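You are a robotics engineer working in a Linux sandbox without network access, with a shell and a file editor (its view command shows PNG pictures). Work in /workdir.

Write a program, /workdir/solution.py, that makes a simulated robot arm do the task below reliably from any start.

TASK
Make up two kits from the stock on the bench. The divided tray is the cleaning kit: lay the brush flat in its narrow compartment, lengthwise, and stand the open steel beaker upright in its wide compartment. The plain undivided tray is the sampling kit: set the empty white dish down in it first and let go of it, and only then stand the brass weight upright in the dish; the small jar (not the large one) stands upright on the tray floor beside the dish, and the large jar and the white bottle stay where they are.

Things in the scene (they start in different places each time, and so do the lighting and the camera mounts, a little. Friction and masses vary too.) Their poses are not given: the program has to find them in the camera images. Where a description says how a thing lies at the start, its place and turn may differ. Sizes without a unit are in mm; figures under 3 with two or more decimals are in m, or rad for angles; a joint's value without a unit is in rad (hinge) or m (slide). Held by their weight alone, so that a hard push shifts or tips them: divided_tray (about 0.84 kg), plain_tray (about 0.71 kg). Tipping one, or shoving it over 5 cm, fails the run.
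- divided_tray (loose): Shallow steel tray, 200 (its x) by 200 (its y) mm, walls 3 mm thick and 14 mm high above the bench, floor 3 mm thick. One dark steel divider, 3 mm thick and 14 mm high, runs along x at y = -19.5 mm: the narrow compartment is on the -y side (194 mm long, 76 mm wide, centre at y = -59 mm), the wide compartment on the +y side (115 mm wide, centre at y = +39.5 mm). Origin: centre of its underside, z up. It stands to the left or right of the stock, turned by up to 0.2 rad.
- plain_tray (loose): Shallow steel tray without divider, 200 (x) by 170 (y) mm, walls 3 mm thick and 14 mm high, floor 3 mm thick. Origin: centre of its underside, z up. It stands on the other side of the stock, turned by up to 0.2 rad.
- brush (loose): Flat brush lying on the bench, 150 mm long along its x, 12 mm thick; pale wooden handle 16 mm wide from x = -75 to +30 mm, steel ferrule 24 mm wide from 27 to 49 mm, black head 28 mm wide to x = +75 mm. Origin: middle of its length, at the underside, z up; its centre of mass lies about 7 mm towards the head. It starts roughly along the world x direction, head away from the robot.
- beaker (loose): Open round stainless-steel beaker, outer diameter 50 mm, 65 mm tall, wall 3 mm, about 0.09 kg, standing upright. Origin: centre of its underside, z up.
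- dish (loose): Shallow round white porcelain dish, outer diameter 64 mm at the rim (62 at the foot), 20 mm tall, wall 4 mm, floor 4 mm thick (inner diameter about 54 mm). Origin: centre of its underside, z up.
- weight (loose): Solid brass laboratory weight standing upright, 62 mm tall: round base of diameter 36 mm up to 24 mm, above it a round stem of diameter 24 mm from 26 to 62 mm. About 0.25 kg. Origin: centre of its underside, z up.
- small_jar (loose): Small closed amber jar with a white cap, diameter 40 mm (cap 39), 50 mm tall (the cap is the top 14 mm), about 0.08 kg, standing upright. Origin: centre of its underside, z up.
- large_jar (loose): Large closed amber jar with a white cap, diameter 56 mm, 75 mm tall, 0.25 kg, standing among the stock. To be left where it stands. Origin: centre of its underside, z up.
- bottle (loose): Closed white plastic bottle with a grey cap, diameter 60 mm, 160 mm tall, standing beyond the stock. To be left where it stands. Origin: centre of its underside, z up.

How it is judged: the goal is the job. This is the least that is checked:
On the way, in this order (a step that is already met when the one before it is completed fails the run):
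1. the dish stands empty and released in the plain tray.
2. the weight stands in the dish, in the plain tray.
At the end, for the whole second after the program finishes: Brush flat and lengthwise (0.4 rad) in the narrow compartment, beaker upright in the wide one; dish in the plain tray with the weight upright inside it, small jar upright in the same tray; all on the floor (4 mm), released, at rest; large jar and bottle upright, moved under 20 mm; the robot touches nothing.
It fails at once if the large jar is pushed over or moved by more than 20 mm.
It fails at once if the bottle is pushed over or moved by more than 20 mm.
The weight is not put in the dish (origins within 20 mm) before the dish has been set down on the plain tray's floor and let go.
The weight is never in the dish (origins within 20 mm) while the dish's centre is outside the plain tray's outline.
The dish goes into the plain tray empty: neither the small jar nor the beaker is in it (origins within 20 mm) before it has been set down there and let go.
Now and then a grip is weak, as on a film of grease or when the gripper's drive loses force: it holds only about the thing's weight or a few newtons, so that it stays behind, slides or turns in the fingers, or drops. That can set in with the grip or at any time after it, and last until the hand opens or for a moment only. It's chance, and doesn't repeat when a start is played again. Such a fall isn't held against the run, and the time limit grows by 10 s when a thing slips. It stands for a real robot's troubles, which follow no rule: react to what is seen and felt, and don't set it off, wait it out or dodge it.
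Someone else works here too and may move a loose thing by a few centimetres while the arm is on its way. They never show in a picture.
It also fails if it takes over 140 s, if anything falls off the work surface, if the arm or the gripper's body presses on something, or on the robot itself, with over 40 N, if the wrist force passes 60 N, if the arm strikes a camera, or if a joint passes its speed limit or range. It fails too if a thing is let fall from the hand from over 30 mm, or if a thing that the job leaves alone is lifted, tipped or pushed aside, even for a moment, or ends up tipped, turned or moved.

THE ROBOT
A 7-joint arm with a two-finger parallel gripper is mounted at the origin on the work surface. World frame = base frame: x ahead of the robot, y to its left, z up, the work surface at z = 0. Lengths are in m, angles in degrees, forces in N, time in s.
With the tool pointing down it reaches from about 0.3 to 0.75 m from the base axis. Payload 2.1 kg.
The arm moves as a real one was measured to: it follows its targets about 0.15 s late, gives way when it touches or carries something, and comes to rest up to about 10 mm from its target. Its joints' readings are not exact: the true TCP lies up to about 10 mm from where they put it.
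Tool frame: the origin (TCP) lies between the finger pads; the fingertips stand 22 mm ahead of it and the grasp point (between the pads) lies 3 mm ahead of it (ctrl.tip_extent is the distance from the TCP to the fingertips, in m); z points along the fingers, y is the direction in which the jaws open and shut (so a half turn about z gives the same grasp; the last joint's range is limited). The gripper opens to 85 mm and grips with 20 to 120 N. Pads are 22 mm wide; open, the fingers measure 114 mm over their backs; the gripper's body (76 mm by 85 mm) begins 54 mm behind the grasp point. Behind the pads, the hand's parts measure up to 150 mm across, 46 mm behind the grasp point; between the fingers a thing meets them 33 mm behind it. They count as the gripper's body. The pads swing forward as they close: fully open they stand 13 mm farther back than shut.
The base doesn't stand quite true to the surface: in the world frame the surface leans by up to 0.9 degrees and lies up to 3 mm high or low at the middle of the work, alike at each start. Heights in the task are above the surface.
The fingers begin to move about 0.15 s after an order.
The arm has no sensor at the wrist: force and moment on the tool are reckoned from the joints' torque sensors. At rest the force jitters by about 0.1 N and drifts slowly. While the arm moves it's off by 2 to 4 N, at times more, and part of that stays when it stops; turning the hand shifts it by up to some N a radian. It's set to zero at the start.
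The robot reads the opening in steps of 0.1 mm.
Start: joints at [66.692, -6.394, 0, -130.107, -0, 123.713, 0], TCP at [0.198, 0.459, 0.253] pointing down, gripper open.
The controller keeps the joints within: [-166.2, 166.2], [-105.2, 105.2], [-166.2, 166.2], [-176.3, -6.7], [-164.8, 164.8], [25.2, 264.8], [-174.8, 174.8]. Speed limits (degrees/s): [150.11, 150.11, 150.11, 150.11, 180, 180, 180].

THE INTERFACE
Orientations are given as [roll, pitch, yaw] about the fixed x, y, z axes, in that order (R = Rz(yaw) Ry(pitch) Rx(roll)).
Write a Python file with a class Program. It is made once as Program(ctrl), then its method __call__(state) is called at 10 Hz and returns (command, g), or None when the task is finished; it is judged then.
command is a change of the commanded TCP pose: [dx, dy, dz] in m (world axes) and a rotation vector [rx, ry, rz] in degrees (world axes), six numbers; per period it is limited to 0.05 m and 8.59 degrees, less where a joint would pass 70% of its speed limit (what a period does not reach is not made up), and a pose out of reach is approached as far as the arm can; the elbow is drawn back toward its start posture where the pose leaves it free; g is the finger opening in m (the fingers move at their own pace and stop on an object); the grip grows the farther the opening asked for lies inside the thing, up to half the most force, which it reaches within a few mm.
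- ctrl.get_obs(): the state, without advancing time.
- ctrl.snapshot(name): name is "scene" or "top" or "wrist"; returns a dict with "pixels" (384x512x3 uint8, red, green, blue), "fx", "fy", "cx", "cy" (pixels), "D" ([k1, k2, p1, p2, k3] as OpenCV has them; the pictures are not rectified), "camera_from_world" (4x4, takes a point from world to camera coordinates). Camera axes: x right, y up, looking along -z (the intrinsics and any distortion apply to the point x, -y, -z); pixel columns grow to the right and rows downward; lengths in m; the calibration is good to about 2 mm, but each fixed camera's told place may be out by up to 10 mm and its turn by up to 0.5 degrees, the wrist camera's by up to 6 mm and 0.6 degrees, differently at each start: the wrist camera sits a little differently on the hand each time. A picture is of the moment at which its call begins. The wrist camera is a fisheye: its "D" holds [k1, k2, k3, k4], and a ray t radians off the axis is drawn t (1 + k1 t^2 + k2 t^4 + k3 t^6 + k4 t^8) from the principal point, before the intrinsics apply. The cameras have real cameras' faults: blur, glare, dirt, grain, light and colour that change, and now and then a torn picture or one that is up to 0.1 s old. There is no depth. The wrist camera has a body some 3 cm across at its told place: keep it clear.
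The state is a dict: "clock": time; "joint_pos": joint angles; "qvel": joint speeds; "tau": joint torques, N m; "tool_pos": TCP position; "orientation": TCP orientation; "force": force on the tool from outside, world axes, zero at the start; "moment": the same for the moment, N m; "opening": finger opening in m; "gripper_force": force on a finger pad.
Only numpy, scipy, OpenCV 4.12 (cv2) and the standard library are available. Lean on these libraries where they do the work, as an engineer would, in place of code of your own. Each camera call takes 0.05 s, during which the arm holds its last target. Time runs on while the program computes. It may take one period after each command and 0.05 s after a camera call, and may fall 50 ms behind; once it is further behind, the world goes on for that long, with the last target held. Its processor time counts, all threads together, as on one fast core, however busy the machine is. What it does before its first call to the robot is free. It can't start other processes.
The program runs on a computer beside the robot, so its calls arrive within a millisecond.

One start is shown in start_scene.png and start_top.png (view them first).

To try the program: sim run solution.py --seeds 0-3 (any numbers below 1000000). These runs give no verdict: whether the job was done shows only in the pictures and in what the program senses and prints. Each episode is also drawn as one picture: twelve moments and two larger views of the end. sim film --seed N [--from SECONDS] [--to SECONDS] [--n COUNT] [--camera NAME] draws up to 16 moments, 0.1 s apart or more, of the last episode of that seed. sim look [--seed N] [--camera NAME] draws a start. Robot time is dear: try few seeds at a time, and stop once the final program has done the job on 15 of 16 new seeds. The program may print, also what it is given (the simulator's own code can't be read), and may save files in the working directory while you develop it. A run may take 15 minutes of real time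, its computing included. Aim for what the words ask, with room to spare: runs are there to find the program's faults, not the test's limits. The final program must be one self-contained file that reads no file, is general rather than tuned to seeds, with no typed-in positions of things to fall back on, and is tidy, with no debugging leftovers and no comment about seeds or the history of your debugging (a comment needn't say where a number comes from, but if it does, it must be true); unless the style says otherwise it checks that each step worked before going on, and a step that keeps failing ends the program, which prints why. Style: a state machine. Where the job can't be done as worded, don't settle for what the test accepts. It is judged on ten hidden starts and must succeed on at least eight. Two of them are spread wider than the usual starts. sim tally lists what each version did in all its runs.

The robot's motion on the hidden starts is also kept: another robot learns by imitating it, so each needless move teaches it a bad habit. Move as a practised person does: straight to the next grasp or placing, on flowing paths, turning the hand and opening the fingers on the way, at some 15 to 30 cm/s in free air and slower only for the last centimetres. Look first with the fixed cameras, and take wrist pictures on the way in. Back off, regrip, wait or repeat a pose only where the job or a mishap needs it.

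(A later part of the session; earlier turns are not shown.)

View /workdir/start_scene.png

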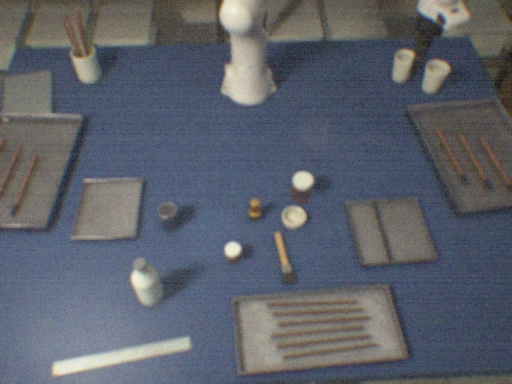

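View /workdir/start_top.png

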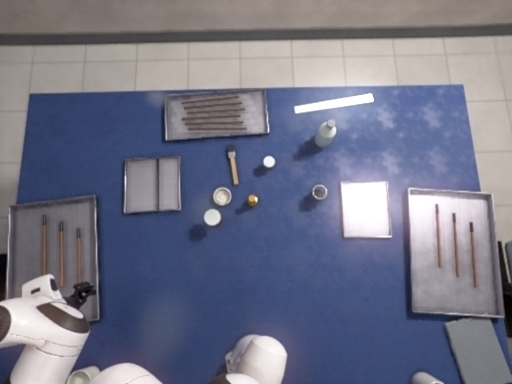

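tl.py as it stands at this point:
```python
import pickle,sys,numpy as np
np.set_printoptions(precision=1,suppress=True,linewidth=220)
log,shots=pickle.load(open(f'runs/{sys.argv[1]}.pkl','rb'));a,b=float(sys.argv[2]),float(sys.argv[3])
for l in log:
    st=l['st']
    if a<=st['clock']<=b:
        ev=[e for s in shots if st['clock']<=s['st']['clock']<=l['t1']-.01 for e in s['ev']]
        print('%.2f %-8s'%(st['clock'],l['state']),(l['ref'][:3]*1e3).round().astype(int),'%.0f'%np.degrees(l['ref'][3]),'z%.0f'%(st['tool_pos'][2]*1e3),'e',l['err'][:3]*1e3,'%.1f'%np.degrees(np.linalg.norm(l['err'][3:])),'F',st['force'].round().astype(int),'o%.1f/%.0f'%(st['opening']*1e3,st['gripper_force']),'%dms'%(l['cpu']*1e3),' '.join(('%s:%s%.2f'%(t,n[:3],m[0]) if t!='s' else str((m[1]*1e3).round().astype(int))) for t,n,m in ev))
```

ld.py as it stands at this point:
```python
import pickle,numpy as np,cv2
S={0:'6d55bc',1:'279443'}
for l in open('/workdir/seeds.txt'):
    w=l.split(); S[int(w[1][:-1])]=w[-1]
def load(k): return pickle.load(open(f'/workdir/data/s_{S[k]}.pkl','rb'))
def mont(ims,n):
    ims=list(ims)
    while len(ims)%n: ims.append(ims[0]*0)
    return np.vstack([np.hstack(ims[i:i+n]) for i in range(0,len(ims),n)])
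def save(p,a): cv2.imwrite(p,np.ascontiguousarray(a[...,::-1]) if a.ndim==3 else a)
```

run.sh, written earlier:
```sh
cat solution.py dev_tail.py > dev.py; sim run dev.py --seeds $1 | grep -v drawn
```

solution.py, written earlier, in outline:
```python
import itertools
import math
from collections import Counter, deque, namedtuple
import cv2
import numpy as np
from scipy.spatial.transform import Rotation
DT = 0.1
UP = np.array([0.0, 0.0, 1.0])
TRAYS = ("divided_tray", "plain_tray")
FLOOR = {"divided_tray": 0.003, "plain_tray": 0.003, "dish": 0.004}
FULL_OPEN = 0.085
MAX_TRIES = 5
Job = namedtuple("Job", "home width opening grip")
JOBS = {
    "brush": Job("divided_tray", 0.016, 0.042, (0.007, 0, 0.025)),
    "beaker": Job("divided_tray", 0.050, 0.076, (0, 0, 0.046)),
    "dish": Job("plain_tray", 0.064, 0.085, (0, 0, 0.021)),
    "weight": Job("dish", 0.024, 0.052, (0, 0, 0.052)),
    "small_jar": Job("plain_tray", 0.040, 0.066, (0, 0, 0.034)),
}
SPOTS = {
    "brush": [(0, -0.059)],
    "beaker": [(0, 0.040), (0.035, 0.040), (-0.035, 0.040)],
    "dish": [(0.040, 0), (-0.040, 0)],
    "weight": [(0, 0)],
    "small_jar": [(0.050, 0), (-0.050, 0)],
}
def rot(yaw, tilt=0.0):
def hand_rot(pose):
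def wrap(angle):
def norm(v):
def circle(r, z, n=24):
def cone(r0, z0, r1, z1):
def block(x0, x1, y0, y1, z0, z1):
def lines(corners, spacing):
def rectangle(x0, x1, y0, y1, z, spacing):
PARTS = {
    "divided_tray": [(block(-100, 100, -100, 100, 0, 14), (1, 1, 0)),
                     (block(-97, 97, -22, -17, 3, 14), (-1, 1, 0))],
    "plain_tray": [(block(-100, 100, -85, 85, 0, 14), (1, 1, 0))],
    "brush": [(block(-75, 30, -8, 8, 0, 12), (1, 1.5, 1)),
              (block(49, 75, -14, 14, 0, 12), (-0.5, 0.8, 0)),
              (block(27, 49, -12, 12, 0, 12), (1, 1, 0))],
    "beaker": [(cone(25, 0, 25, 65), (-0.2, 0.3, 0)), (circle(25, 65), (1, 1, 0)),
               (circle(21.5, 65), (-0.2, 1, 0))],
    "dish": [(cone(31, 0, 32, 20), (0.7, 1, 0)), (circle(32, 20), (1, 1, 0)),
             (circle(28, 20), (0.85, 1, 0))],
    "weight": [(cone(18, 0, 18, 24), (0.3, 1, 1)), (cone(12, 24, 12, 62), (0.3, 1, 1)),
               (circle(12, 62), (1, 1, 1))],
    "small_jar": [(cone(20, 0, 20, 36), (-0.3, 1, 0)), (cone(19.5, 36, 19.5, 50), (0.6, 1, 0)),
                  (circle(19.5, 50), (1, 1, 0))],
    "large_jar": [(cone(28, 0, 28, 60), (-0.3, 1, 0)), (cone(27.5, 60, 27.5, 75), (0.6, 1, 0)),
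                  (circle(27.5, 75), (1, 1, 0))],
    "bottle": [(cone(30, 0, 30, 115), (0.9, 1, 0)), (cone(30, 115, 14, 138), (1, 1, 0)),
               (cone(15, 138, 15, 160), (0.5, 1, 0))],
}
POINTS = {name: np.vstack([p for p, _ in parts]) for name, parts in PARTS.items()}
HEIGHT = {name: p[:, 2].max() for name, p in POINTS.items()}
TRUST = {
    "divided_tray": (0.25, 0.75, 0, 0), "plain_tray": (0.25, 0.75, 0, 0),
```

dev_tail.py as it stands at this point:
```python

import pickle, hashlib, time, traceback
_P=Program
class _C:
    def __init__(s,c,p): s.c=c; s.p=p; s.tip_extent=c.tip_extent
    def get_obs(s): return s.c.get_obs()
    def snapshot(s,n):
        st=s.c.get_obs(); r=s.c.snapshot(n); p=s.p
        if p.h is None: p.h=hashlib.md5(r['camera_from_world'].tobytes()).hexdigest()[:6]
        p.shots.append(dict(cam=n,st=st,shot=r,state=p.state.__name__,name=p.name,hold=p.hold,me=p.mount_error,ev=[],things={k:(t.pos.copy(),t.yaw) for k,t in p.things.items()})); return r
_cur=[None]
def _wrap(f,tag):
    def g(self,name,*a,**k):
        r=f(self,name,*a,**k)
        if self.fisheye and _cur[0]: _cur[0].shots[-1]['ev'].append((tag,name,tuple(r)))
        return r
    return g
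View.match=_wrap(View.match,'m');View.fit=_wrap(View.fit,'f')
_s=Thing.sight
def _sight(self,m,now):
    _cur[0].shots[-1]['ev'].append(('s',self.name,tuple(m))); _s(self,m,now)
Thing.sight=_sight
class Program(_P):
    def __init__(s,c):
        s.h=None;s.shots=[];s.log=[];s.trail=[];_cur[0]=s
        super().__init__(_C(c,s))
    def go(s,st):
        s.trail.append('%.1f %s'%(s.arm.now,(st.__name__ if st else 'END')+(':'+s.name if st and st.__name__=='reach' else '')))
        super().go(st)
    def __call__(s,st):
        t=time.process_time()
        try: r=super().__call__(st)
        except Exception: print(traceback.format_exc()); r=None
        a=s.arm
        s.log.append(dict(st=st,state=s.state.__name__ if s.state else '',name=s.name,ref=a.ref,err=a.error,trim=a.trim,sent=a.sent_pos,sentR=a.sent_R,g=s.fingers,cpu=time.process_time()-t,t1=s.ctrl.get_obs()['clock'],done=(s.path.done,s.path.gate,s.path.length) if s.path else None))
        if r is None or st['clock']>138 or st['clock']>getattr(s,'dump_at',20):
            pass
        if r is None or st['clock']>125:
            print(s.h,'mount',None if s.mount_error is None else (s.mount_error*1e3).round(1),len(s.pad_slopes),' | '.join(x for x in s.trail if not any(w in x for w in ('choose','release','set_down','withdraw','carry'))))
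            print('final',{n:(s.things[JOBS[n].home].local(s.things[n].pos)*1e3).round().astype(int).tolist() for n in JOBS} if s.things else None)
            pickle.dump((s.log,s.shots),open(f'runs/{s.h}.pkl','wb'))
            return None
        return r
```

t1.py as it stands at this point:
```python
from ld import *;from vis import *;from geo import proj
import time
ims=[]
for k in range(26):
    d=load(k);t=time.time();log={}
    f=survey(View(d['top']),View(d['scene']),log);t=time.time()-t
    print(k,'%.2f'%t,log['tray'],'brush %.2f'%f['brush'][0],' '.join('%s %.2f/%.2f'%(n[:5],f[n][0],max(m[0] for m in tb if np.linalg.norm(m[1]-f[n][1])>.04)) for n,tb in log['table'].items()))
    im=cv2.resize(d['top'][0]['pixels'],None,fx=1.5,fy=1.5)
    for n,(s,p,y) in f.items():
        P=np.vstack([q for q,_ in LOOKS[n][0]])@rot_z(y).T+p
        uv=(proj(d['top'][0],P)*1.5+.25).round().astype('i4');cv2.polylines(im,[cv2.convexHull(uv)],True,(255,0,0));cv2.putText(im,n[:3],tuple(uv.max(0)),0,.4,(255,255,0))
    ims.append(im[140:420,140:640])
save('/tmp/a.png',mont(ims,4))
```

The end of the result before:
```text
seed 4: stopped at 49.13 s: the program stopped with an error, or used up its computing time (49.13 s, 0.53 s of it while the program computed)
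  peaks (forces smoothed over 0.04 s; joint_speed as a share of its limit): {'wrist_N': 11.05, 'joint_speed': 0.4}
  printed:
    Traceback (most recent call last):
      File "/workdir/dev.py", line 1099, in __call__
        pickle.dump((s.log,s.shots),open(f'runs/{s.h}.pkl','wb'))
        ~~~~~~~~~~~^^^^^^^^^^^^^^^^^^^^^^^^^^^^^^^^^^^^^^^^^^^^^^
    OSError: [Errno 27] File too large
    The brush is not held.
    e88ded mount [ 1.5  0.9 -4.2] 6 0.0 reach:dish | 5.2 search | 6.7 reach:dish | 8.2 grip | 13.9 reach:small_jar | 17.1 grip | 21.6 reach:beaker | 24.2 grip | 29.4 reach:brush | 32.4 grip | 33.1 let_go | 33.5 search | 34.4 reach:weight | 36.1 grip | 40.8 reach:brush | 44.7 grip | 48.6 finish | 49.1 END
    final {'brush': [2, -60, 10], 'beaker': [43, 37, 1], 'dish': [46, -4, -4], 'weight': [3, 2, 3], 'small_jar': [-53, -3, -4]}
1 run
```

```bash
cd /workdir; wc -l solution.py; ls -la runs; ls -t pics | head -2; python3 - <<'E'
s=open('dev_tail.py').read()
s=s.replace("            pickle.dump((s.log,s.shots),open(f'runs/{s.h}.pkl','wb'))\n","""            for x in s.shots: x['shot']=dict(x['shot'],pixels=cv2.imencode('.jpg',x['shot']['pixels'][...,::-1],[cv2.IMWRITE_JPEG_QUALITY,96,cv2.IMWRITE_JPEG_SAMPLING_FACTOR,cv2.IMWRITE_JPEG_SAMPLING_FACTOR_444])[1])
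            pickle.dump((s.log,s.shots),open(f'runs/{s.h}.pkl','wb'))
""")
open('dev_tail.py','w').write(s)
E
cat >> ld.py <<'E'
def run(h):
    log,shots=pickle.load(open(f'/workdir/runs/{S.get(h,h)}.pkl','rb'))
    for x in shots: x['shot']['pixels']=np.ascontiguousarray(cv2.imdecode(x['shot']['pixels'],1)[...,::-1])
    return log,shots
E
bash run.sh 4; python3 tl.py e88ded 0 14.5;python3 tl.py e88ded 31 34
```

```text
1058 solution.py
total 65544
drwxr-xr-x 2 agent agent     4096 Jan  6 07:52 .
drwxr-xr-x 5 agent agent     4096 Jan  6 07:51 ..
-rw-r--r-- 1 agent agent 67108864 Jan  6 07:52 e88ded.pkl
film_29_4.png
film_28_4.png
seed 4: ran (51.32 s, 0.67 s of it while the program computed)
  peaks (forces smoothed over 0.04 s; joint_speed as a share of its limit): {'wrist_N': 11.03, 'joint_speed': 0.27}
  printed:
    The brush is not held.
    e88ded mount [ 1.5  0.9 -4.2] 6 0.0 reach:dish | 5.0 search | 6.5 reach:dish | 8.1 grip | 14.8 reach:small_jar | 17.4 grip | 21.8 reach:beaker | 24.4 grip | 29.9 reach:weight | 33.1 grip | 37.8 reach:brush | 41.9 grip | 42.9 let_go | 43.2 search | 44.0 reach:brush | 45.2 grip | 49.2 finish | 49.7 END
    final {'brush': [1, -59, 6], 'beaker': [43, 38, 0], 'dish': [43, -3, 1], 'weight': [0, 3, 4], 'small_jar': [-48, -5, 1]}
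1 run
0.00 reach    [203 455 251] 67 z253 e [0. 0. 0.] 0.0 F [0 0 0] o85.4/0 972ms 
0.90 reach    [215 448 247] 66 z253 e [-0.   0.1  0.1] 0.1 F [0 0 0] o85.4/0 17ms 
1.05 reach    [232 438 241] 66 z248 e [1.  1.3 2.8] 0.2 F [1 2 2] o85.0/0 2ms 
1.15 reach    [255 424 233] 66 z244 e [-1.1  3.   4.9] 0.2 F [0 1 0] o85.0/0 18ms 
1.30 reach    [280 409 225] 65 z239 e [1.7 0.6 1.9] 0.3 F [0 1 1] o85.0/0 2ms 
1.40 reach    [304 394 217] 65 z236 e [-1.2  2.1  0.9] 0.5 F [-1  1  2] o85.0/0 18ms 
1.55 reach    [329 379 208] 64 z227 e [ 4.4 -2.4 -2.4] 0.4 F [0 1 0] o85.0/0 1ms 
1.65 reach    [353 364 200] 64 z220 e [-1.2  0.1  0.5] 0.4 F [ 2  0 -2] o85.0/0 25ms 
1.80 reach    [378 350 191] 64 z208 e [ 4.1 -1.5  0.3] 0.3 F [2 1 0] o85.0/0 2ms 
1.90 reach    [407 337 186] 63 z201 e [-1.5  3.4  2.8] 0.2 F [0 2 1] o85.0/0 81ms m:dis0.89 f:dis0.60 f:dis0.59 [605 231  11] m:div0.87 f:div0.75 f:div0.82 [439 371   6]
2.05 reach    [436 323 180] 63 z195 e [ 3.1 -1.6 -3.7] 0.2 F [1 0 0] o85.0/0 1ms 
2.15 reach    [459 309 176] 62 z192 e [-2.4  0.3 -3.8] 0.3 F [-1  3  1] o85.0/0 78ms f:dis0.66 m:dis0.92 f:dis0.55 f:dis0.61 [598 230  20] f:div0.72 m:div0.85 f:div0.75 f:div0.79 [443 369   0]
2.30 reach    [484 295 170] 62 z184 e [ 5.3 -2.2 -4.5] 0.3 F [1 0 0] o85.0/0 0ms 
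2.40 reach    [509 280 164] 61 z178 e [-1.6  0.4  0.5] 0.3 F [1 2 0] o85.0/0 24ms f:dis0.61 m:dis0.86 f:dis0.54 f:dis0.59 [597 228  23]
2.55 reach    [534 266 156] 61 z169 e [ 4.5 -3.8  1.1] 0.4 F [1 0 0] o85.0/0 6ms 
2.65 reach    [557 253 145] 61 z165 e [-1.1 -0.7  2.1] 0.3 F [0 2 1] o85.0/0 30ms f:dis0.53 m:dis0.85 f:dis0.53 f:dis0.53 f:div0.81 [440 370  -5]
2.80 reach    [575 243 131] 60 z158 e [ 4.1 -4.3 -2.2] 0.5 F [3 1 1] o85.0/0 1ms 
2.90 reach    [588 235 116] 60 z151 e [-2.2 -0.6 -0.5] 0.5 F [0 1 1] o85.0/0 81ms f:dis0.28 m:dis0.82 f:dis0.51 f:dis0.44 m:bru0.77 f:bru0.85 f:bru0.87 [652 100  12]
3.05 reach    [595 231  99] 60 z136 e [ 1.6 -1.6 -4.6] 0.5 F [ 2  0 -1] o85.0/0 1ms 
3.15 reach    [598 230  84] 60 z125 e [-3.2  1.6 -1.2] 0.5 F [1 2 1] o85.0/0 26ms f:dis0.12 m:dis0.78 f:dis0.40 f:dis0.46 f:bru0.89 [653  98   9]
3.30 reach    [598 230  70] 60 z104 e [-1.5 -0.  -5.3] 0.5 F [2 2 2] o85.0/0 1ms 
3.40 reach    [598 230  64] 60 z92 e [-3.9  0.4 -0.4] 0.5 F [4 1 1] o85.0/0 27ms f:dis0.11 m:dis0.72 f:dis0.47 f:dis0.50 f:bru0.84 [652  98   7]
3.55 reach    [598 230  64] 60 z72 e [-2.3  0.4 -1.3] 0.4 F [2 1 0] o85.0/0 2ms 
3.65 reach    [598 230  64] 60 z63 e [-2.1  0.7  4.1] 0.3 F [3 3 0] o85.0/0 39ms f:dis0.14 m:dis0.68 f:dis0.51 f:dis0.50 f:bru0.87 [652  99   7]
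3.80 reach    [598 230  64] 60 z58 e [-0.5  0.8  6.1] 0.2 F [1 2 1] o85.0/0 0ms 
3.90 reach    [598 230  64] 60 z56 e [0.1 0.7 7.5] 0.3 F [2 3 0] o85.0/0 27ms f:dis0.12 m:dis0.66 f:dis0.51 f:dis0.51 f:bru0.84 [652  99   7]
4.05 reach    [598 230  64] 60 z55 e [ 0.5 -0.1  8.5] 0.6 F [2 2 1] o85.0/0 0ms 
4.15 reach    [598 230  64] 60 z55 e [ 0.3 -0.7  8.5] 0.7 F [1 1 1] o85.0/0 32ms f:dis0.12 m:dis0.66 f:dis0.51 f:dis0.50 f:bru0.99 [652  99   7]
4.30 reach    [598 230  64] 60 z57 e [-0.1 -1.9  6.7] 0.9 F [ 2 -1  0] o85.0/0 1ms 
4.40 reach    [598 230  64] 60 z59 e [-0.7 -2.6  4.7] 1.1 F [ 1  1 -1] o85.0/0 30ms f:dis0.11 m:dis0.66 f:dis0.46 f:dis0.49 f:bru0.90 [652  99   8]
4.55 reach    [598 230  64] 60 z62 e [-1.7 -3.2  2.1] 1.3 F [ 1  1 -1] o85.0/0 1ms 
4.65 reach    [598 230  64] 60 z63 e [-2.1 -3.   1.1] 1.3 F [ 1  1 -1] o85.0/0 28ms f:dis0.15 m:dis0.67 f:dis0.46 f:dis0.50 f:bru0.93 [652  99   7]
4.80 reach    [598 230  64] 60 z63 e [-2.5 -2.4  0.6] 1.2 F [2 1 0] o85.0/0 0ms 
4.90 reach    [598 230  64] 60 z63 e [-2.6 -2.   0.6] 1.1 F [2 2 0] o85.0/0 28ms f:dis0.15 m:dis0.67 f:dis0.51 f:dis0.49 f:bru0.90 [652  99   8]
5.05 search   [598 230  64] 60 z63 e [-2.6 -1.6  0.6] 1.0 F [ 2  2 -1] o85.0/0 0ms 
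5.15 search   [598 230  71] 60 z63 e [-2.7 -1.4  0.6] 0.9 F [ 1  3 -1] o85.0/0 1ms 
5.25 search   [598 230  85] 60 z64 e [-2.6 -1.2  0.4] 0.8 F [ 2  2 -1] o85.0/0 1ms 
5.35 search   [598 230 105] 60 z69 e [ 1.1  0.5 -1.7] 0.5 F [ 1  1 -4] o85.0/0 0ms 
5.45 search   [598 230 125] 60 z85 e [ 4.5  1.7 -7.1] 1.5 F [ 2  1 -2] o85.0/0 1ms 
5.55 search   [598 230 145] 60 z105 e [  6.1   2.5 -10. ] 1.9 F [ 0  2 -1] o85.0/0 24ms m:dis0.73 f:dis0.50 f:dis0.53
5.70 search   [598 230 165] 60 z133 e [ 7.4  2.7 -8.1] 1.8 F [3 1 1] o85.0/0 0ms 
5.80 search   [598 230 185] 60 z147 e [  7.3   2.4 -11.6] 1.6 F [ 1  1 -2] o85.0/0 27ms m:dis0.77 f:dis0.51 f:dis0.47
5.95 search   [598 230 199] 60 z170 e [ 3.9  1.7 -4.9] 1.3 F [ 1  0 -1] o85.0/0 1ms 
6.05 search   [598 230 200] 60 z184 e [ 2.5  1.8 -9.3] 1.2 F [ 2  2 -2] o85.0/0 34ms m:dis0.80 f:dis0.53 f:dis0.51
6.20 search   [598 230 200] 60 z206 e [ 0.7  1.5 -6.2] 1.1 F [3 1 1] o85.0/0 0ms 
6.30 search   [598 230 200] 60 z212 e [  0.8   1.3 -11.9] 1.0 F [1 0 2] o85.0/0 21ms m:dis0.81 f:dis0.74 f:dis0.75 [605 218   3]
6.45 search   [598 230 200] 60 z214 e [ -0.1   0.4 -14.3] 0.9 F [1 0 0] o85.0/0 1ms 
6.55 reach    [599 229 193] 60 z215 e [ -0.2   0.1 -14.7] 0.9 F [1 0 0] o85.0/0 40ms f:dis0.71 m:dis0.93 f:dis0.71 f:dis0.71 [605 218   2]
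6.70 reach    [600 227 179] 60 z213 e [  0.4   0.2 -12.9] 0.8 F [ 2 -1  1] o85.0/0 1ms 
6.80 reach    [602 224 159] 60 z203 e [ 1.1  2.2 -6.5] 0.6 F [1 2 3] o85.0/0 29ms f:dis0.69 m:dis0.92 f:dis0.70 f:dis0.71 [604 217   4] f:bru0.95 [654  95   8]
6.95 reach    [604 220 132] 60 z174 e [-1.2  5.6  5.3] 1.2 F [0 1 0] o85.0/0 1ms 
7.05 reach    [604 219 109] 60 z160 e [-3.6  5.3  8.8] 1.3 F [1 1 2] o85.0/0 23ms f:dis0.66 m:dis0.92 f:dis0.71 f:dis0.70 [604 219   2] f:bru0.95 [653  97   7]
7.20 reach    [604 218  89] 60 z137 e [-3.3  0.9 -4.5] 1.3 F [2 0 0] o85.0/0 1ms 
7.30 reach    [604 218  71] 60 z121 e [-3.9 -0.2 -0.2] 1.2 F [3 1 2] o85.0/0 29ms f:dis0.69 m:dis0.92 f:dis0.71 f:dis0.69 [603 220   2] f:bru0.92 [653  97   7]
7.45 reach    [604 219  57] 60 z93 e [-2.5 -1.5 -4.2] 1.2 F [ 1  0 -1] o85.0/0 2ms 
7.55 reach    [603 220  45] 60 z77 e [-2.1 -1.5  2.6] 1.2 F [2 2 2] o85.0/0 16ms f:dis0.75 [602 221   2] f:bru0.87 [652  99   7]
7.70 reach    [603 220  36] 60 z56 e [-0.4 -1.8  0.7] 1.4 F [ 1  1 -1] o85.0/0 1ms 
7.80 reach    [602 221  30] 60 z46 e [ 0.1 -1.8  4.7] 1.4 F [ 3  1 -1] o85.0/0 22ms f:dis0.74 m:dis0.88 f:dis0.70 f:dis0.71 [601 222   2] f:bru0.81 [651 100   7]
7.95 reach    [602 221  26] 60 z34 e [ 0.3 -1.7  2.1] 1.2 F [2 3 1] o85.0/0 1ms 
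8.05 grip     [602 221  23] 60 z29 e [ 0.5 -1.7  4.4] 0.7 F [2 2 0] o85.0/0 1ms 
8.15 grip     [602 221  23] 60 z24 e [ 0.7 -1.7  3.7] 0.3 F [2 2 0] o85.0/0 0ms 
8.25 grip     [602 221  23] 60 z21 e [ 1.1 -1.6  3.8] 0.3 F [3 3 1] o85.0/0 0ms 
8.35 grip     [602 221  23] 60 z19 e [ 1.2 -1.2  3.9] 0.4 F [2 3 1] o79.5/0 1ms 
8.45 grip     [602 221  23] 60 z20 e [-0.4 -0.8  3.3] 0.7 F [-1  2  8] o65.8/4 1ms 
8.55 grip     [602 221  23] 60 z22 e [-2.7 -0.6  1.3] 1.0 F [ 2  1 -1] o60.9/65 2ms 
8.65 carry    [602 221  30] 60 z21 e [-2.5 -0.6  1.7] 1.0 F [3 0 2] o60.9/67 41ms 
8.80 carry    [602 221  44] 60 z21 e [-2.6 -0.6  1.7] 1.0 F [ 3 -1  2] o60.9/67 2ms 
8.90 carry    [602 221  65] 60 z23 e [-1.6 -1.3  3.4] 1.0 F [ 3  0 -1] o60.9/65 12ms 
9.05 carry    [602 219  89] 60 z37 e [ 1.  -3.3  6.7] 1.1 F [ 1  0 -2] o60.9/65 2ms 
9.15 carry    [601 211 107] 59 z51 e [ 2.4 -3.4  3.5] 1.1 F [ 2  3 -1] o60.9/65 23ms f:bru0.88 [651  99   8]
9.30 carry    [600 198 122] 58 z78 e [ 4.2 -2.2 10.3] 1.0 F [ 1  1 -1] o60.9/65 1ms 
9.40 carry    [598 178 132] 56 z94 e [ 5.6 -0.2  4. ] 1.0 F [ 0  4 -1] o60.9/65 64ms f:bru0.71 m:bru0.79 f:bru0.68 f:bru0.71 [652  98   8]
9.55 carry    [596 150 138] 54 z115 e [ 3.8 -2.6  6.3] 0.7 F [2 2 0] o60.9/65 1ms 
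9.65 carry    [594 122 140] 51 z126 e [ 2.5 -0.5  1.3] 0.8 F [4 4 0] o60.9/65 74ms f:bru0.62 m:bru0.86 f:bru0.71 f:bru0.73 [652  96   8]
9.80 carry    [592  94 140] 48 z134 e [ 0.7 -6.4  4.1] 0.4 F [ 3 -1  1] o60.9/65 2ms 
9.90 carry    [589  65 140] 46 z136 e [1.8 0.3 2.6] 0.8 F [0 4 0] o60.9/65 21ms m:wei0.80 f:wei0.67 f:wei0.70 [506  32   9]
10.05 carry    [587  37 140] 43 z140 e [ 0.1 -6.4  0. ] 0.7 F [ 0  3 -2] o60.9/65 0ms 
10.15 carry    [585   9 140] 41 z141 e [ 0.1 -0.3 -1.7] 1.0 F [1 2 1] o60.9/65 29ms m:sma0.91 f:sma0.39 f:sma0.43
10.30 carry    [583 -19 140] 38 z142 e [-0.8 -6.1 -1.8] 0.6 F [1 2 0] o60.9/65 1ms 
10.40 carry    [580 -48 140] 36 z141 e [-0.1  0.8 -1.2] 0.5 F [0 3 1] o60.9/65 22ms f:wei0.74 m:wei0.80 f:wei0.80 f:wei0.80 [503  29  10]
10.55 carry    [578 -76 140] 33 z140 e [-0.5 -4.5  0. ] 1.1 F [ 2  2 -1] o60.9/65 1ms 
10.65 carry    [ 576 -104  140] 30 z140 e [0.1 1.9 0.3] 0.7 F [ 2  3 -1] o60.9/65 20ms m:sma0.91 f:sma0.59 f:sma0.47
10.80 carry    [ 574 -132  140] 28 z140 e [-0.1 -5.4  0.1] 1.3 F [3 1 0] o60.9/65 1ms 
10.90 carry    [ 572 -160  140] 25 z140 e [ 1.3  0.4 -0.1] 1.0 F [ 0  5 -1] o60.9/65 24ms m:bea0.72 f:bea0.89 f:bea0.90 [ 536 -249    9]
11.05 carry    [ 569 -189  141] 23 z145 e [-2.5 -6.3 -4.3] 1.4 F [2 2 0] o60.9/65 2ms 
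11.15 carry    [ 567 -217  141] 20 z146 e [-4.4 -0.5 -6.1] 1.2 F [2 4 0] o60.9/65 66ms m:pla0.27 f:wei0.22 m:wei0.69 f:wei0.81 f:wei0.94 [495  29   1]
11.30 carry    [ 565 -245  141] 18 z145 e [-5.4 -7.2 -4.3] 1.2 F [ 0  3 -1] o60.9/65 1ms 
11.40 carry    [ 562 -274  142] 15 z143 e [-4.3 -0.7 -2. ] 0.9 F [ 2  4 -2] o60.9/65 57ms m:pla0.59 f:pla0.00 f:pla0.00 f:bea0.79 [ 533 -249    7]
11.55 carry    [ 560 -303  143] 12 z141 e [-3.4 -7.   0.1] 0.9 F [ 1  2 -2] o60.9/65 2ms 
11.65 carry    [ 559 -335  147] 10 z141 e [-2.2 -0.7  0.7] 0.5 F [ 2  5 -2] o60.9/65 76ms m:pla0.84 f:pla0.75 f:pla0.77 [ 509 -442   14] f:bea0.63 m:bea0.73 f:bea0.68 f:bea0.73 [ 531 -250    8]
11.80 carry    [ 557 -364  149] 7 z142 e [-1.4 -7.3  0.4] 0.6 F [2 3 0] o60.9/65 2ms 
11.90 carry    [ 554 -393  144] 5 z144 e [-0.2 -1.3  0.7] 0.1 F [2 5 0] o60.9/65 24ms f:pla0.77 [ 507 -443   12] f:bea0.76 [ 529 -249    3]
12.05 carry    [ 552 -415  137] 3 z148 e [ 0.2 -8.3  0.6] 0.5 F [2 2 0] o60.9/65 1ms 
12.15 carry    [ 550 -431  128] 1 z147 e [ 0.9 -1.3  0. ] 0.1 F [2 5 0] o60.9/65 71ms f:pla0.73 m:pla0.87 f:pla0.67 f:pla0.66 [ 503 -444   16] f:bea0.82 [ 528 -247    0]
12.30 carry    [ 549 -442  114] 0 z141 e [-0.3 -5.  -4. ] 0.7 F [2 2 0] o60.9/65 1ms 
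12.40 carry    [ 546 -448   94] 0 z134 e [-0.1  1.9 -1.5] 0.6 F [2 5 1] o60.9/65 15ms f:pla0.89 [ 503 -445   12]
12.55 carry    [ 545 -448   78] -0 z116 e [ 1.5 -0.9 -2.2] 1.1 F [2 4 0] o60.9/65 1ms 
12.65 carry    [ 544 -449   65] -0 z101 e [2.5 1.3 2.6] 1.0 F [2 4 1] o60.9/65 16ms f:pla0.87 [ 502 -443    9]
12.80 carry    [ 544 -449   55] -0 z79 e [ 1.9  0.7 -0.8] 0.8 F [ 0  2 -1] o60.9/65 1ms 
12.90 carry    [ 544 -449   47] -0 z69 e [1.5 0.8 2.7] 0.7 F [1 4 0] o60.9/65 1ms 
13.00 carry    [ 544 -449   43] -0 z59 e [1.3 0.5 1.1] 0.5 F [2 4 0] o60.9/65 1ms 
13.10 set_down [ 544 -449   40] -0 z48 e [ 1.4 -0.1  2.8] 0.4 F [1 3 0] o60.9/65 2ms 
13.20 set_down [ 544 -449   37] -0 z40 e [ 1.2 -0.6  5. ] 0.5 F [2 5 1] o60.9/65 1ms 
13.30 set_down [ 544 -449   34] -0 z36 e [ 0.6 -1.3  5.6] 0.7 F [3 4 1] o60.9/65 1ms 
13.40 set_down [ 544 -449   31] -0 z34 e [-0.4 -2.   4.6] 1.0 F [2 4 1] o60.9/65 2ms 
13.50 set_down [ 544 -449   28] -0 z33 e [-1.2 -2.   2. ] 1.3 F [0 4 1] o60.9/66 1ms 
13.60 release  [ 544 -449   33] -0 z33 e [-1.5 -1.9 -0.8] 1.4 F [-1  6  5] o60.9/69 1ms 
13.70 release  [ 544 -449   33] -0 z33 e [-1.6 -1.8 -3.7] 1.3 F [-1  7  6] o60.9/70 1ms 
13.80 release  [ 544 -449   33] -0 z33 e [-1.5 -1.9 -3. ] 0.8 F [ 2  4 -1] o60.9/65 1ms 
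13.90 release  [ 544 -449   33] -0 z33 e [-0.5 -2.6 -0.3] 0.8 F [2 5 0] o66.7/0 1ms 
14.00 withdraw [ 544 -449   40] -0 z33 e [-0.1 -2.5 -0.3] 0.9 F [3 4 0] o80.2/0 21ms m:dis0.55 f:dis0.47 f:dis0.41
14.15 withdraw [ 544 -449   54] -0 z34 e [-0.4 -1.7 -1.2] 1.1 F [2 3 1] o84.0/0 1ms 
14.25 withdraw [ 544 -449   74] -0 z36 e [-0.5 -1.3  0.2] 1.4 F [ 3  5 -2] o84.0/0 24ms m:dis0.54 f:dis0.36 f:dis0.42
14.40 withdraw [ 544 -449   93] -0 z48 e [-0.7 -0.4  5.8] 1.7 F [ 2  4 -2] o84.0/0 1ms 
14.50 withdraw [ 544 -449   99] -0 z60 e [-0.7 -0.   4. ] 1.8 F [ 2  5 -1] o84.0/0 21ms m:dis0.56 f:dis0.50 f:dis0.47
31.05 reach    [491 266 162] -0 z157 e [ 1.4 -7.6  3.2] 0.7 F [2 5 0] o52.1/0 1ms 
31.15 reach    [495 236 161] -0 z159 e [1.3 0.1 2.1] 0.8 F [ 1  5 -1] o51.9/0 28ms f:wei0.80 [513  31   2] f:bea0.74 m:bea0.53 f:bea0.74 f:bea0.76 [484 397  -1]
31.30 reach    [497 206 160] -0 z162 e [ 0.8 -7.4 -0. ] 0.7 F [1 4 0] o51.9/0 1ms 
31.40 reach    [500 176 160] -0 z164 e [ 0.6 -1.1 -2.1] 0.7 F [1 5 0] o51.9/0 33ms f:wei0.77 [510  33   3] f:lar0.71 m:lar0.88 f:lar0.71 f:lar0.68 [639  12   8]
31.55 reach    [502 146 159] -0 z163 e [ 0.8 -7.6 -2.4] 0.5 F [ 1  2 -1] o51.9/0 2ms 
31.65 reach    [504 116 158] -0 z162 e [ 0.2 -0.7 -1.7] 0.4 F [1 5 0] o51.9/0 53ms f:wei0.64 m:wei0.77 f:wei0.65 f:wei0.64 [508  34   3] f:lar0.71 m:lar0.81 f:lar0.70 f:lar0.65 [637  13   8]
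31.80 reach    [506  87 155] -0 z159 e [ 0.4 -7.1 -0.2] 0.3 F [ 1  4 -2] o51.9/0 0ms 
31.90 reach    [506  64 149] -0 z159 e [ 0.1 -0.3  0.2] 0.3 F [2 4 1] o51.9/0 27ms f:wei0.70 m:wei0.78 f:wei0.65 f:wei0.65 [504  36   7]
32.05 reach    [507  49 140] -0 z156 e [ 1.1 -6.4 -0.7] 0.3 F [0 2 2] o51.9/0 0ms 
32.15 reach    [505  39 129] -0 z153 e [ 0.9  0.3 -0.7] 0.2 F [2 4 0] o51.9/0 30ms f:wei0.70 m:wei0.78 f:wei0.71 f:wei0.67 [503  34   4]
32.30 reach    [504  34 114] -0 z145 e [ 1.2 -4.2 -4.4] 0.1 F [1 4 0] o51.9/0 0ms 
32.40 reach    [503  35  98] -0 z137 e [-0.4 -1.1 -1.8] 0.2 F [2 5 1] o51.9/0 16ms f:wei0.81 [502  35   3]
32.55 reach    [503  35  84] -0 z119 e [-1.7 -1.8 -4.5] 0.5 F [2 3 1] o51.9/0 1ms 
32.65 reach    [502  35  73] -0 z107 e [-2.3  0.1 -1.3] 0.7 F [1 5 1] o51.9/0 16ms f:wei0.76 [502  36   3]
32.80 reach    [502  35  65] -0 z89 e [-2.8  1.1 -4.6] 0.9 F [0 4 0] o51.9/0 1ms 
32.90 reach    [502  35  60] -0 z79 e [-2.8  1.3 -0.4] 0.9 F [2 3 1] o51.9/0 1ms 
33.00 reach    [502  35  57] -0 z70 e [-1.6  0.6 -0.4] 0.7 F [2 4 0] o51.9/0 0ms 
33.10 grip     [502  35  55] -0 z62 e [ 0.1 -0.5  1.3] 0.6 F [0 3 1] o51.9/0 2ms 
33.20 grip     [502  35  55] -0 z56 e [ 1.4 -1.1  2.7] 0.4 F [1 4 1] o51.9/0 1ms 
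33.30 grip     [502  35  55] -0 z53 e [ 1.8 -1.1  3. ] 0.2 F [1 4 0] o51.9/0 2ms 
33.40 grip     [502  35  55] -0 z53 e [ 1.4 -0.7  2.7] 0.2 F [2 4 0] o46.1/0 0ms 
33.50 grip     [502  35  55] -0 z53 e [ 1.1 -0.3  2.6] 0.3 F [2 4 0] o31.2/0 1ms 
33.60 grip     [502  35  55] -0 z53 e [ 0.3 -0.5  1.9] 0.4 F [ 2  3 -2] o21.9/85 2ms 
33.70 carry    [502  35  62] -0 z53 e [ 0.4 -0.5  2. ] 0.4 F [2 3 1] o21.9/86 21ms 
33.85 carry    [502  34  76] -0 z53 e [ 0.4 -0.4  2. ] 0.4 F [2 3 1] o21.9/86 2ms 
33.95 carry    [502  30  94] -0 z55 e [-0.  -0.7  3.4] 0.5 F [ 3  4 -5] o21.9/86 20ms
```

```bash
cd /workdir; python3 tl.py e88ded 41 46.2; cat > vw.py <<'E'
import sys
from ld import *
import solution as s
def view(x):
    a=s.Arm(x['st']);me=x['me'] if x['me'] is not None else np.zeros(3)
    return a,s.View([x['shot']],a.R@me)
if __name__=='__main__':
  log,shots=run(sys.argv[1]);ims=[];zoom=len(sys.argv)>3
  W=[x for x in shots if x['cam']=='wrist']
  for t in eval(sys.argv[2]):
    x=min(W,key=lambda x:abs(x['st']['clock']-t));a,v=view(x);f=3 if zoom else 1
    im=cv2.resize((x['shot']['pixels']*1.3).clip(0,255).astype('u1'),None,fx=f,fy=f,interpolation=2)
    last={n:m for tg,n,m in x['ev'] if tg=='f'}
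    for n,m in last.items():
      e=s.edges_of(n,(v.eye-m[1])@s.rot(m[2]))
      if len(e):
       for u in v.project(e[:,:3]@s.rot(m[2]).T+m[1]): cv2.circle(im,tuple((u*f+(f-1)/2).round().astype(int)),int(zoom),(255,0,0),-1)
    if zoom:
      n=sys.argv[3] if sys.argv[3] in s.PARTS else x['name'];p=last[n][1] if n in last else x['things'][n][0]
      c=(v.project(p+s.UP*s.HEIGHT[n]*.6)*f);im=cv2.getRectSubPix(im,(500,500),tuple(c))
    cv2.putText(im,'%.2f %s %s'%(x['st']['clock'],x['state'],' '.join('%s%.2f'%(n[:3],m[0]) for n,m in last.items())),(5,15),0,.5,(255,255,0));ims.append(im)
  save('/tmp/a.png',mont(ims,4))
E
python3 vw.py e88ded "[3.15,7.55,8.9,14.0,14.5,17,20.8,21.5,24,28.8,33,33.95,36.3,37.3,41.6,46]" z
```

View /tmp/a.png

```text
41.00 reach    [652  86  93] 1 z127 e [-1.4  0.1  0.5] 0.6 F [1 3 2] o42.0/0 81ms f:bru0.62 m:bru0.80 f:bru0.74 f:bru0.74 [647  93   6] f:lar0.65 m:lar0.88 f:lar0.62 f:lar0.64 [630   8   4]
41.15 reach    [654  88  77] 1 z115 e [ 1.3  0.6 -2.2] 0.6 F [0 4 1] o42.0/0 1ms 
41.25 reach    [654  91  58] 1 z103 e [ 1.3 -1.6 -0.4] 0.6 F [2 3 1] o42.0/0 27ms f:bru0.81 [648  94   5] f:lar0.67 m:lar0.94 f:lar0.58 f:lar0.67 [631   9   4]
41.40 reach    [654  92  46] 1 z83 e [ 0.3 -2.3 -6.5] 0.8 F [1 3 0] o42.0/0 1ms 
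41.50 reach    [655  93  39] 1 z71 e [-0.7 -2.9 -3.5] 0.8 F [4 4 1] o42.0/0 75ms f:bru0.66 m:bru0.84 f:bru0.73 f:bru0.65 [648  95   5] f:lar0.72 m:lar0.93 f:lar0.69 f:lar0.72 [631   8   4]
41.65 reach    [655  94  34] 1 z51 e [-0.8 -1.7 -4.7] 0.6 F [1 3 0] o42.0/0 2ms 
41.75 reach    [655  94  31] 1 z42 e [-1.2 -1.4  0.3] 0.5 F [2 4 1] o42.0/0 1ms 
41.85 grip     [655  94  30] 1 z35 e [-0.2 -0.8  1.3] 0.4 F [2 4 1] o42.0/0 3ms 
41.95 grip     [655  94  30] 1 z30 e [ 0.6 -0.5  2.9] 0.2 F [1 4 2] o42.0/0 1ms 
42.05 grip     [655  94  30] 1 z27 e [ 0.7 -0.7  3.8] 0.1 F [0 4 1] o42.0/0 1ms 
42.15 grip     [655  94  30] 1 z27 e [ 0.7 -0.5  3.9] 0.1 F [-1  1  6] o36.1/3 1ms 
42.25 grip     [655  94  30] 1 z27 e [-0.9  1.9  3. ] 0.4 F [2 4 4] o21.3/1 1ms 
42.35 grip     [655  94  30] 1 z28 e [-1.7  2.   2.3] 0.5 F [1 3 1] o14.1/60 2ms 
42.45 carry    [655  94  37] 1 z28 e [-1.4  1.2  2.5] 0.5 F [2 3 2] o14.1/60 28ms f:lar0.62 m:lar0.91 f:lar0.71 f:lar0.67 [630   9   4]
42.60 carry    [655  94  51] 1 z28 e [-1.4  1.   2.5] 0.6 F [2 3 1] o15.9/3 1ms 
42.70 carry    [651  98  65] 1 z30 e [-1.4  1.2  3.8] 0.6 F [ 2  4 -1] o16.0/2 37ms f:lar0.70 m:lar0.92 f:lar0.67 f:lar0.67 [630   9   4]
42.85 let_go   [651  98  65] 1 z46 e [-0.7  2.5  5.1] 0.6 F [3 4 1] o9.6/0 1ms 
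42.95 let_go   [651  98  65] 1 z57 e [0.7 4.  0.8] 0.5 F [2 2 0] o2.1/0 0ms 
43.05 let_go   [651  98  65] 1 z64 e [3.1 5.5 0.6] 0.5 F [ 3  4 -1] o7.9/0 0ms 
43.15 let_go   [651  98  65] 1 z68 e [ 4.   4.7 -2.9] 0.5 F [ 1  3 -1] o22.8/0 0ms 
43.25 search   [651  98  72] 1 z69 e [ 3.7  3.  -4.1] 0.5 F [ 1  3 -2] o37.8/0 3ms 
43.35 search   [651  98  86] 1 z69 e [ 3.9  1.4 -4.1] 0.5 F [ 0  4 -2] o42.0/0 0ms 
43.45 search   [651  98 106] 1 z70 e [ 3.1  0.3 -1.6] 0.4 F [ 0  3 -2] o42.0/0 0ms 
43.55 search   [651  98 126] 1 z76 e [1.3 0.  3.3] 0.3 F [ 2  3 -1] o42.0/0 1ms 
43.65 search   [651  98 146] 1 z88 e [0.1 0.2 7.6] 0.3 F [ 1  4 -2] o42.0/0 2ms 
43.75 search   [651  98 166] 1 z107 e [-0.   0.7  8.5] 0.4 F [ 1  3 -1] o42.0/0 28ms m:bru0.88 f:bru0.88 f:bru0.95 [650  89   5]
43.90 search   [651  98 186] 1 z140 e [-0.9  1.   5.7] 0.7 F [3 3 0] o42.0/0 0ms 
44.00 reach    [654  94 159] 1 z156 e [-0.6  1.  -0.3] 0.6 F [ 2  4 -2] o42.0/0 14ms f:bru0.91 [650  87   5]
44.15 reach    [656  90 134] 2 z179 e [-1.5  0.6  7.4] 0.5 F [2 4 3] o42.0/0 1ms 
44.25 reach    [657  89 112] 2 z172 e [ 1.9 -0.9  0.4] 0.5 F [0 3 3] o42.0/0 21ms f:bru0.95 [650  86   8] f:lar0.64 m:lar0.90 f:lar0.69 f:lar0.64 [631   6   4]
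44.40 reach    [657  88  92] 2 z139 e [ 2.3 -4.2 -5. ] 0.5 F [ 1  4 -1] o42.0/0 1ms 
44.50 reach    [657  88  75] 2 z124 e [-1.1 -3.3 -1. ] 0.4 F [2 4 2] o42.0/0 18ms f:bru0.90 [650  88   5] f:lar0.65 m:lar0.91 f:lar0.69 f:lar0.65 [631   7   3]
44.65 reach    [657  88  61] 2 z99 e [-2.5 -1.6 -6.7] 0.3 F [3 3 0] o42.0/0 0ms 
44.75 reach    [657  88  50] 2 z84 e [-3.1 -0.4 -0.6] 0.2 F [2 3 0] o42.0/0 18ms f:bru0.86 [649  89   5] f:lar0.68 m:lar0.93 f:lar0.68 f:lar0.69 [631   8   3]
44.90 reach    [657  88  42] 2 z63 e [-3.1  0.4 -2.3] 0.2 F [-1  5  0] o42.0/0 0ms 
45.00 reach    [657  88  36] 2 z53 e [-2.9  0.3  2.2] 0.1 F [1 3 0] o42.0/0 1ms 
45.10 reach    [657  88  33] 2 z45 e [-2.4  0.   1.2] 0.1 F [ 2  4 -1] o42.0/0 1ms 
45.20 grip     [657  88  30] 2 z37 e [-2.  -0.3  1.8] 0.1 F [-1  3  1] o42.0/0 1ms 
45.30 grip     [657  88  30] 2 z32 e [-2.  -0.5  2.6] 0.0 F [1 2 0] o42.0/0 0ms 
45.40 grip     [657  88  30] 2 z29 e [-2.1 -0.7  2.8] 0.1 F [2 3 1] o42.0/0 0ms 
45.50 grip     [657  88  30] 2 z28 e [-2.  -0.7  2.6] 0.2 F [2 3 2] o36.1/0 0ms 
45.60 grip     [657  88  30] 2 z28 e [-1.8 -0.1  2.9] 0.2 F [2 4 4] o21.3/1 0ms 
45.70 grip     [657  88  30] 2 z28 e [-2.5  0.6  2.3] 0.3 F [2 3 1] o14.1/61 1ms 
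45.80 carry    [657  88  37] 2 z28 e [-2.5  0.5  2.4] 0.3 F [1 3 3] o14.1/61 24ms f:lar0.69 m:lar0.90 f:lar0.58 f:lar0.69 [630   9   4]
45.95 carry    [656  88  51] 2 z28 e [-2.5  0.5  2.3] 0.3 F [1 3 3] o14.1/61 0ms 
46.05 carry    [653  92  65] 2 z31 e [-2.7  0.5  3.2] 0.4 F [ 0  4 -3] o14.1/60 23ms f:lar0.71 m:lar0.92 f:lar0.67 f:lar0.72 [630   9   4]
46.20 carry    [644 101  76] 1 z47 e [-0.9  1.3  4.7] 0.3 F [1 3 0] o14.1/60 1ms
```

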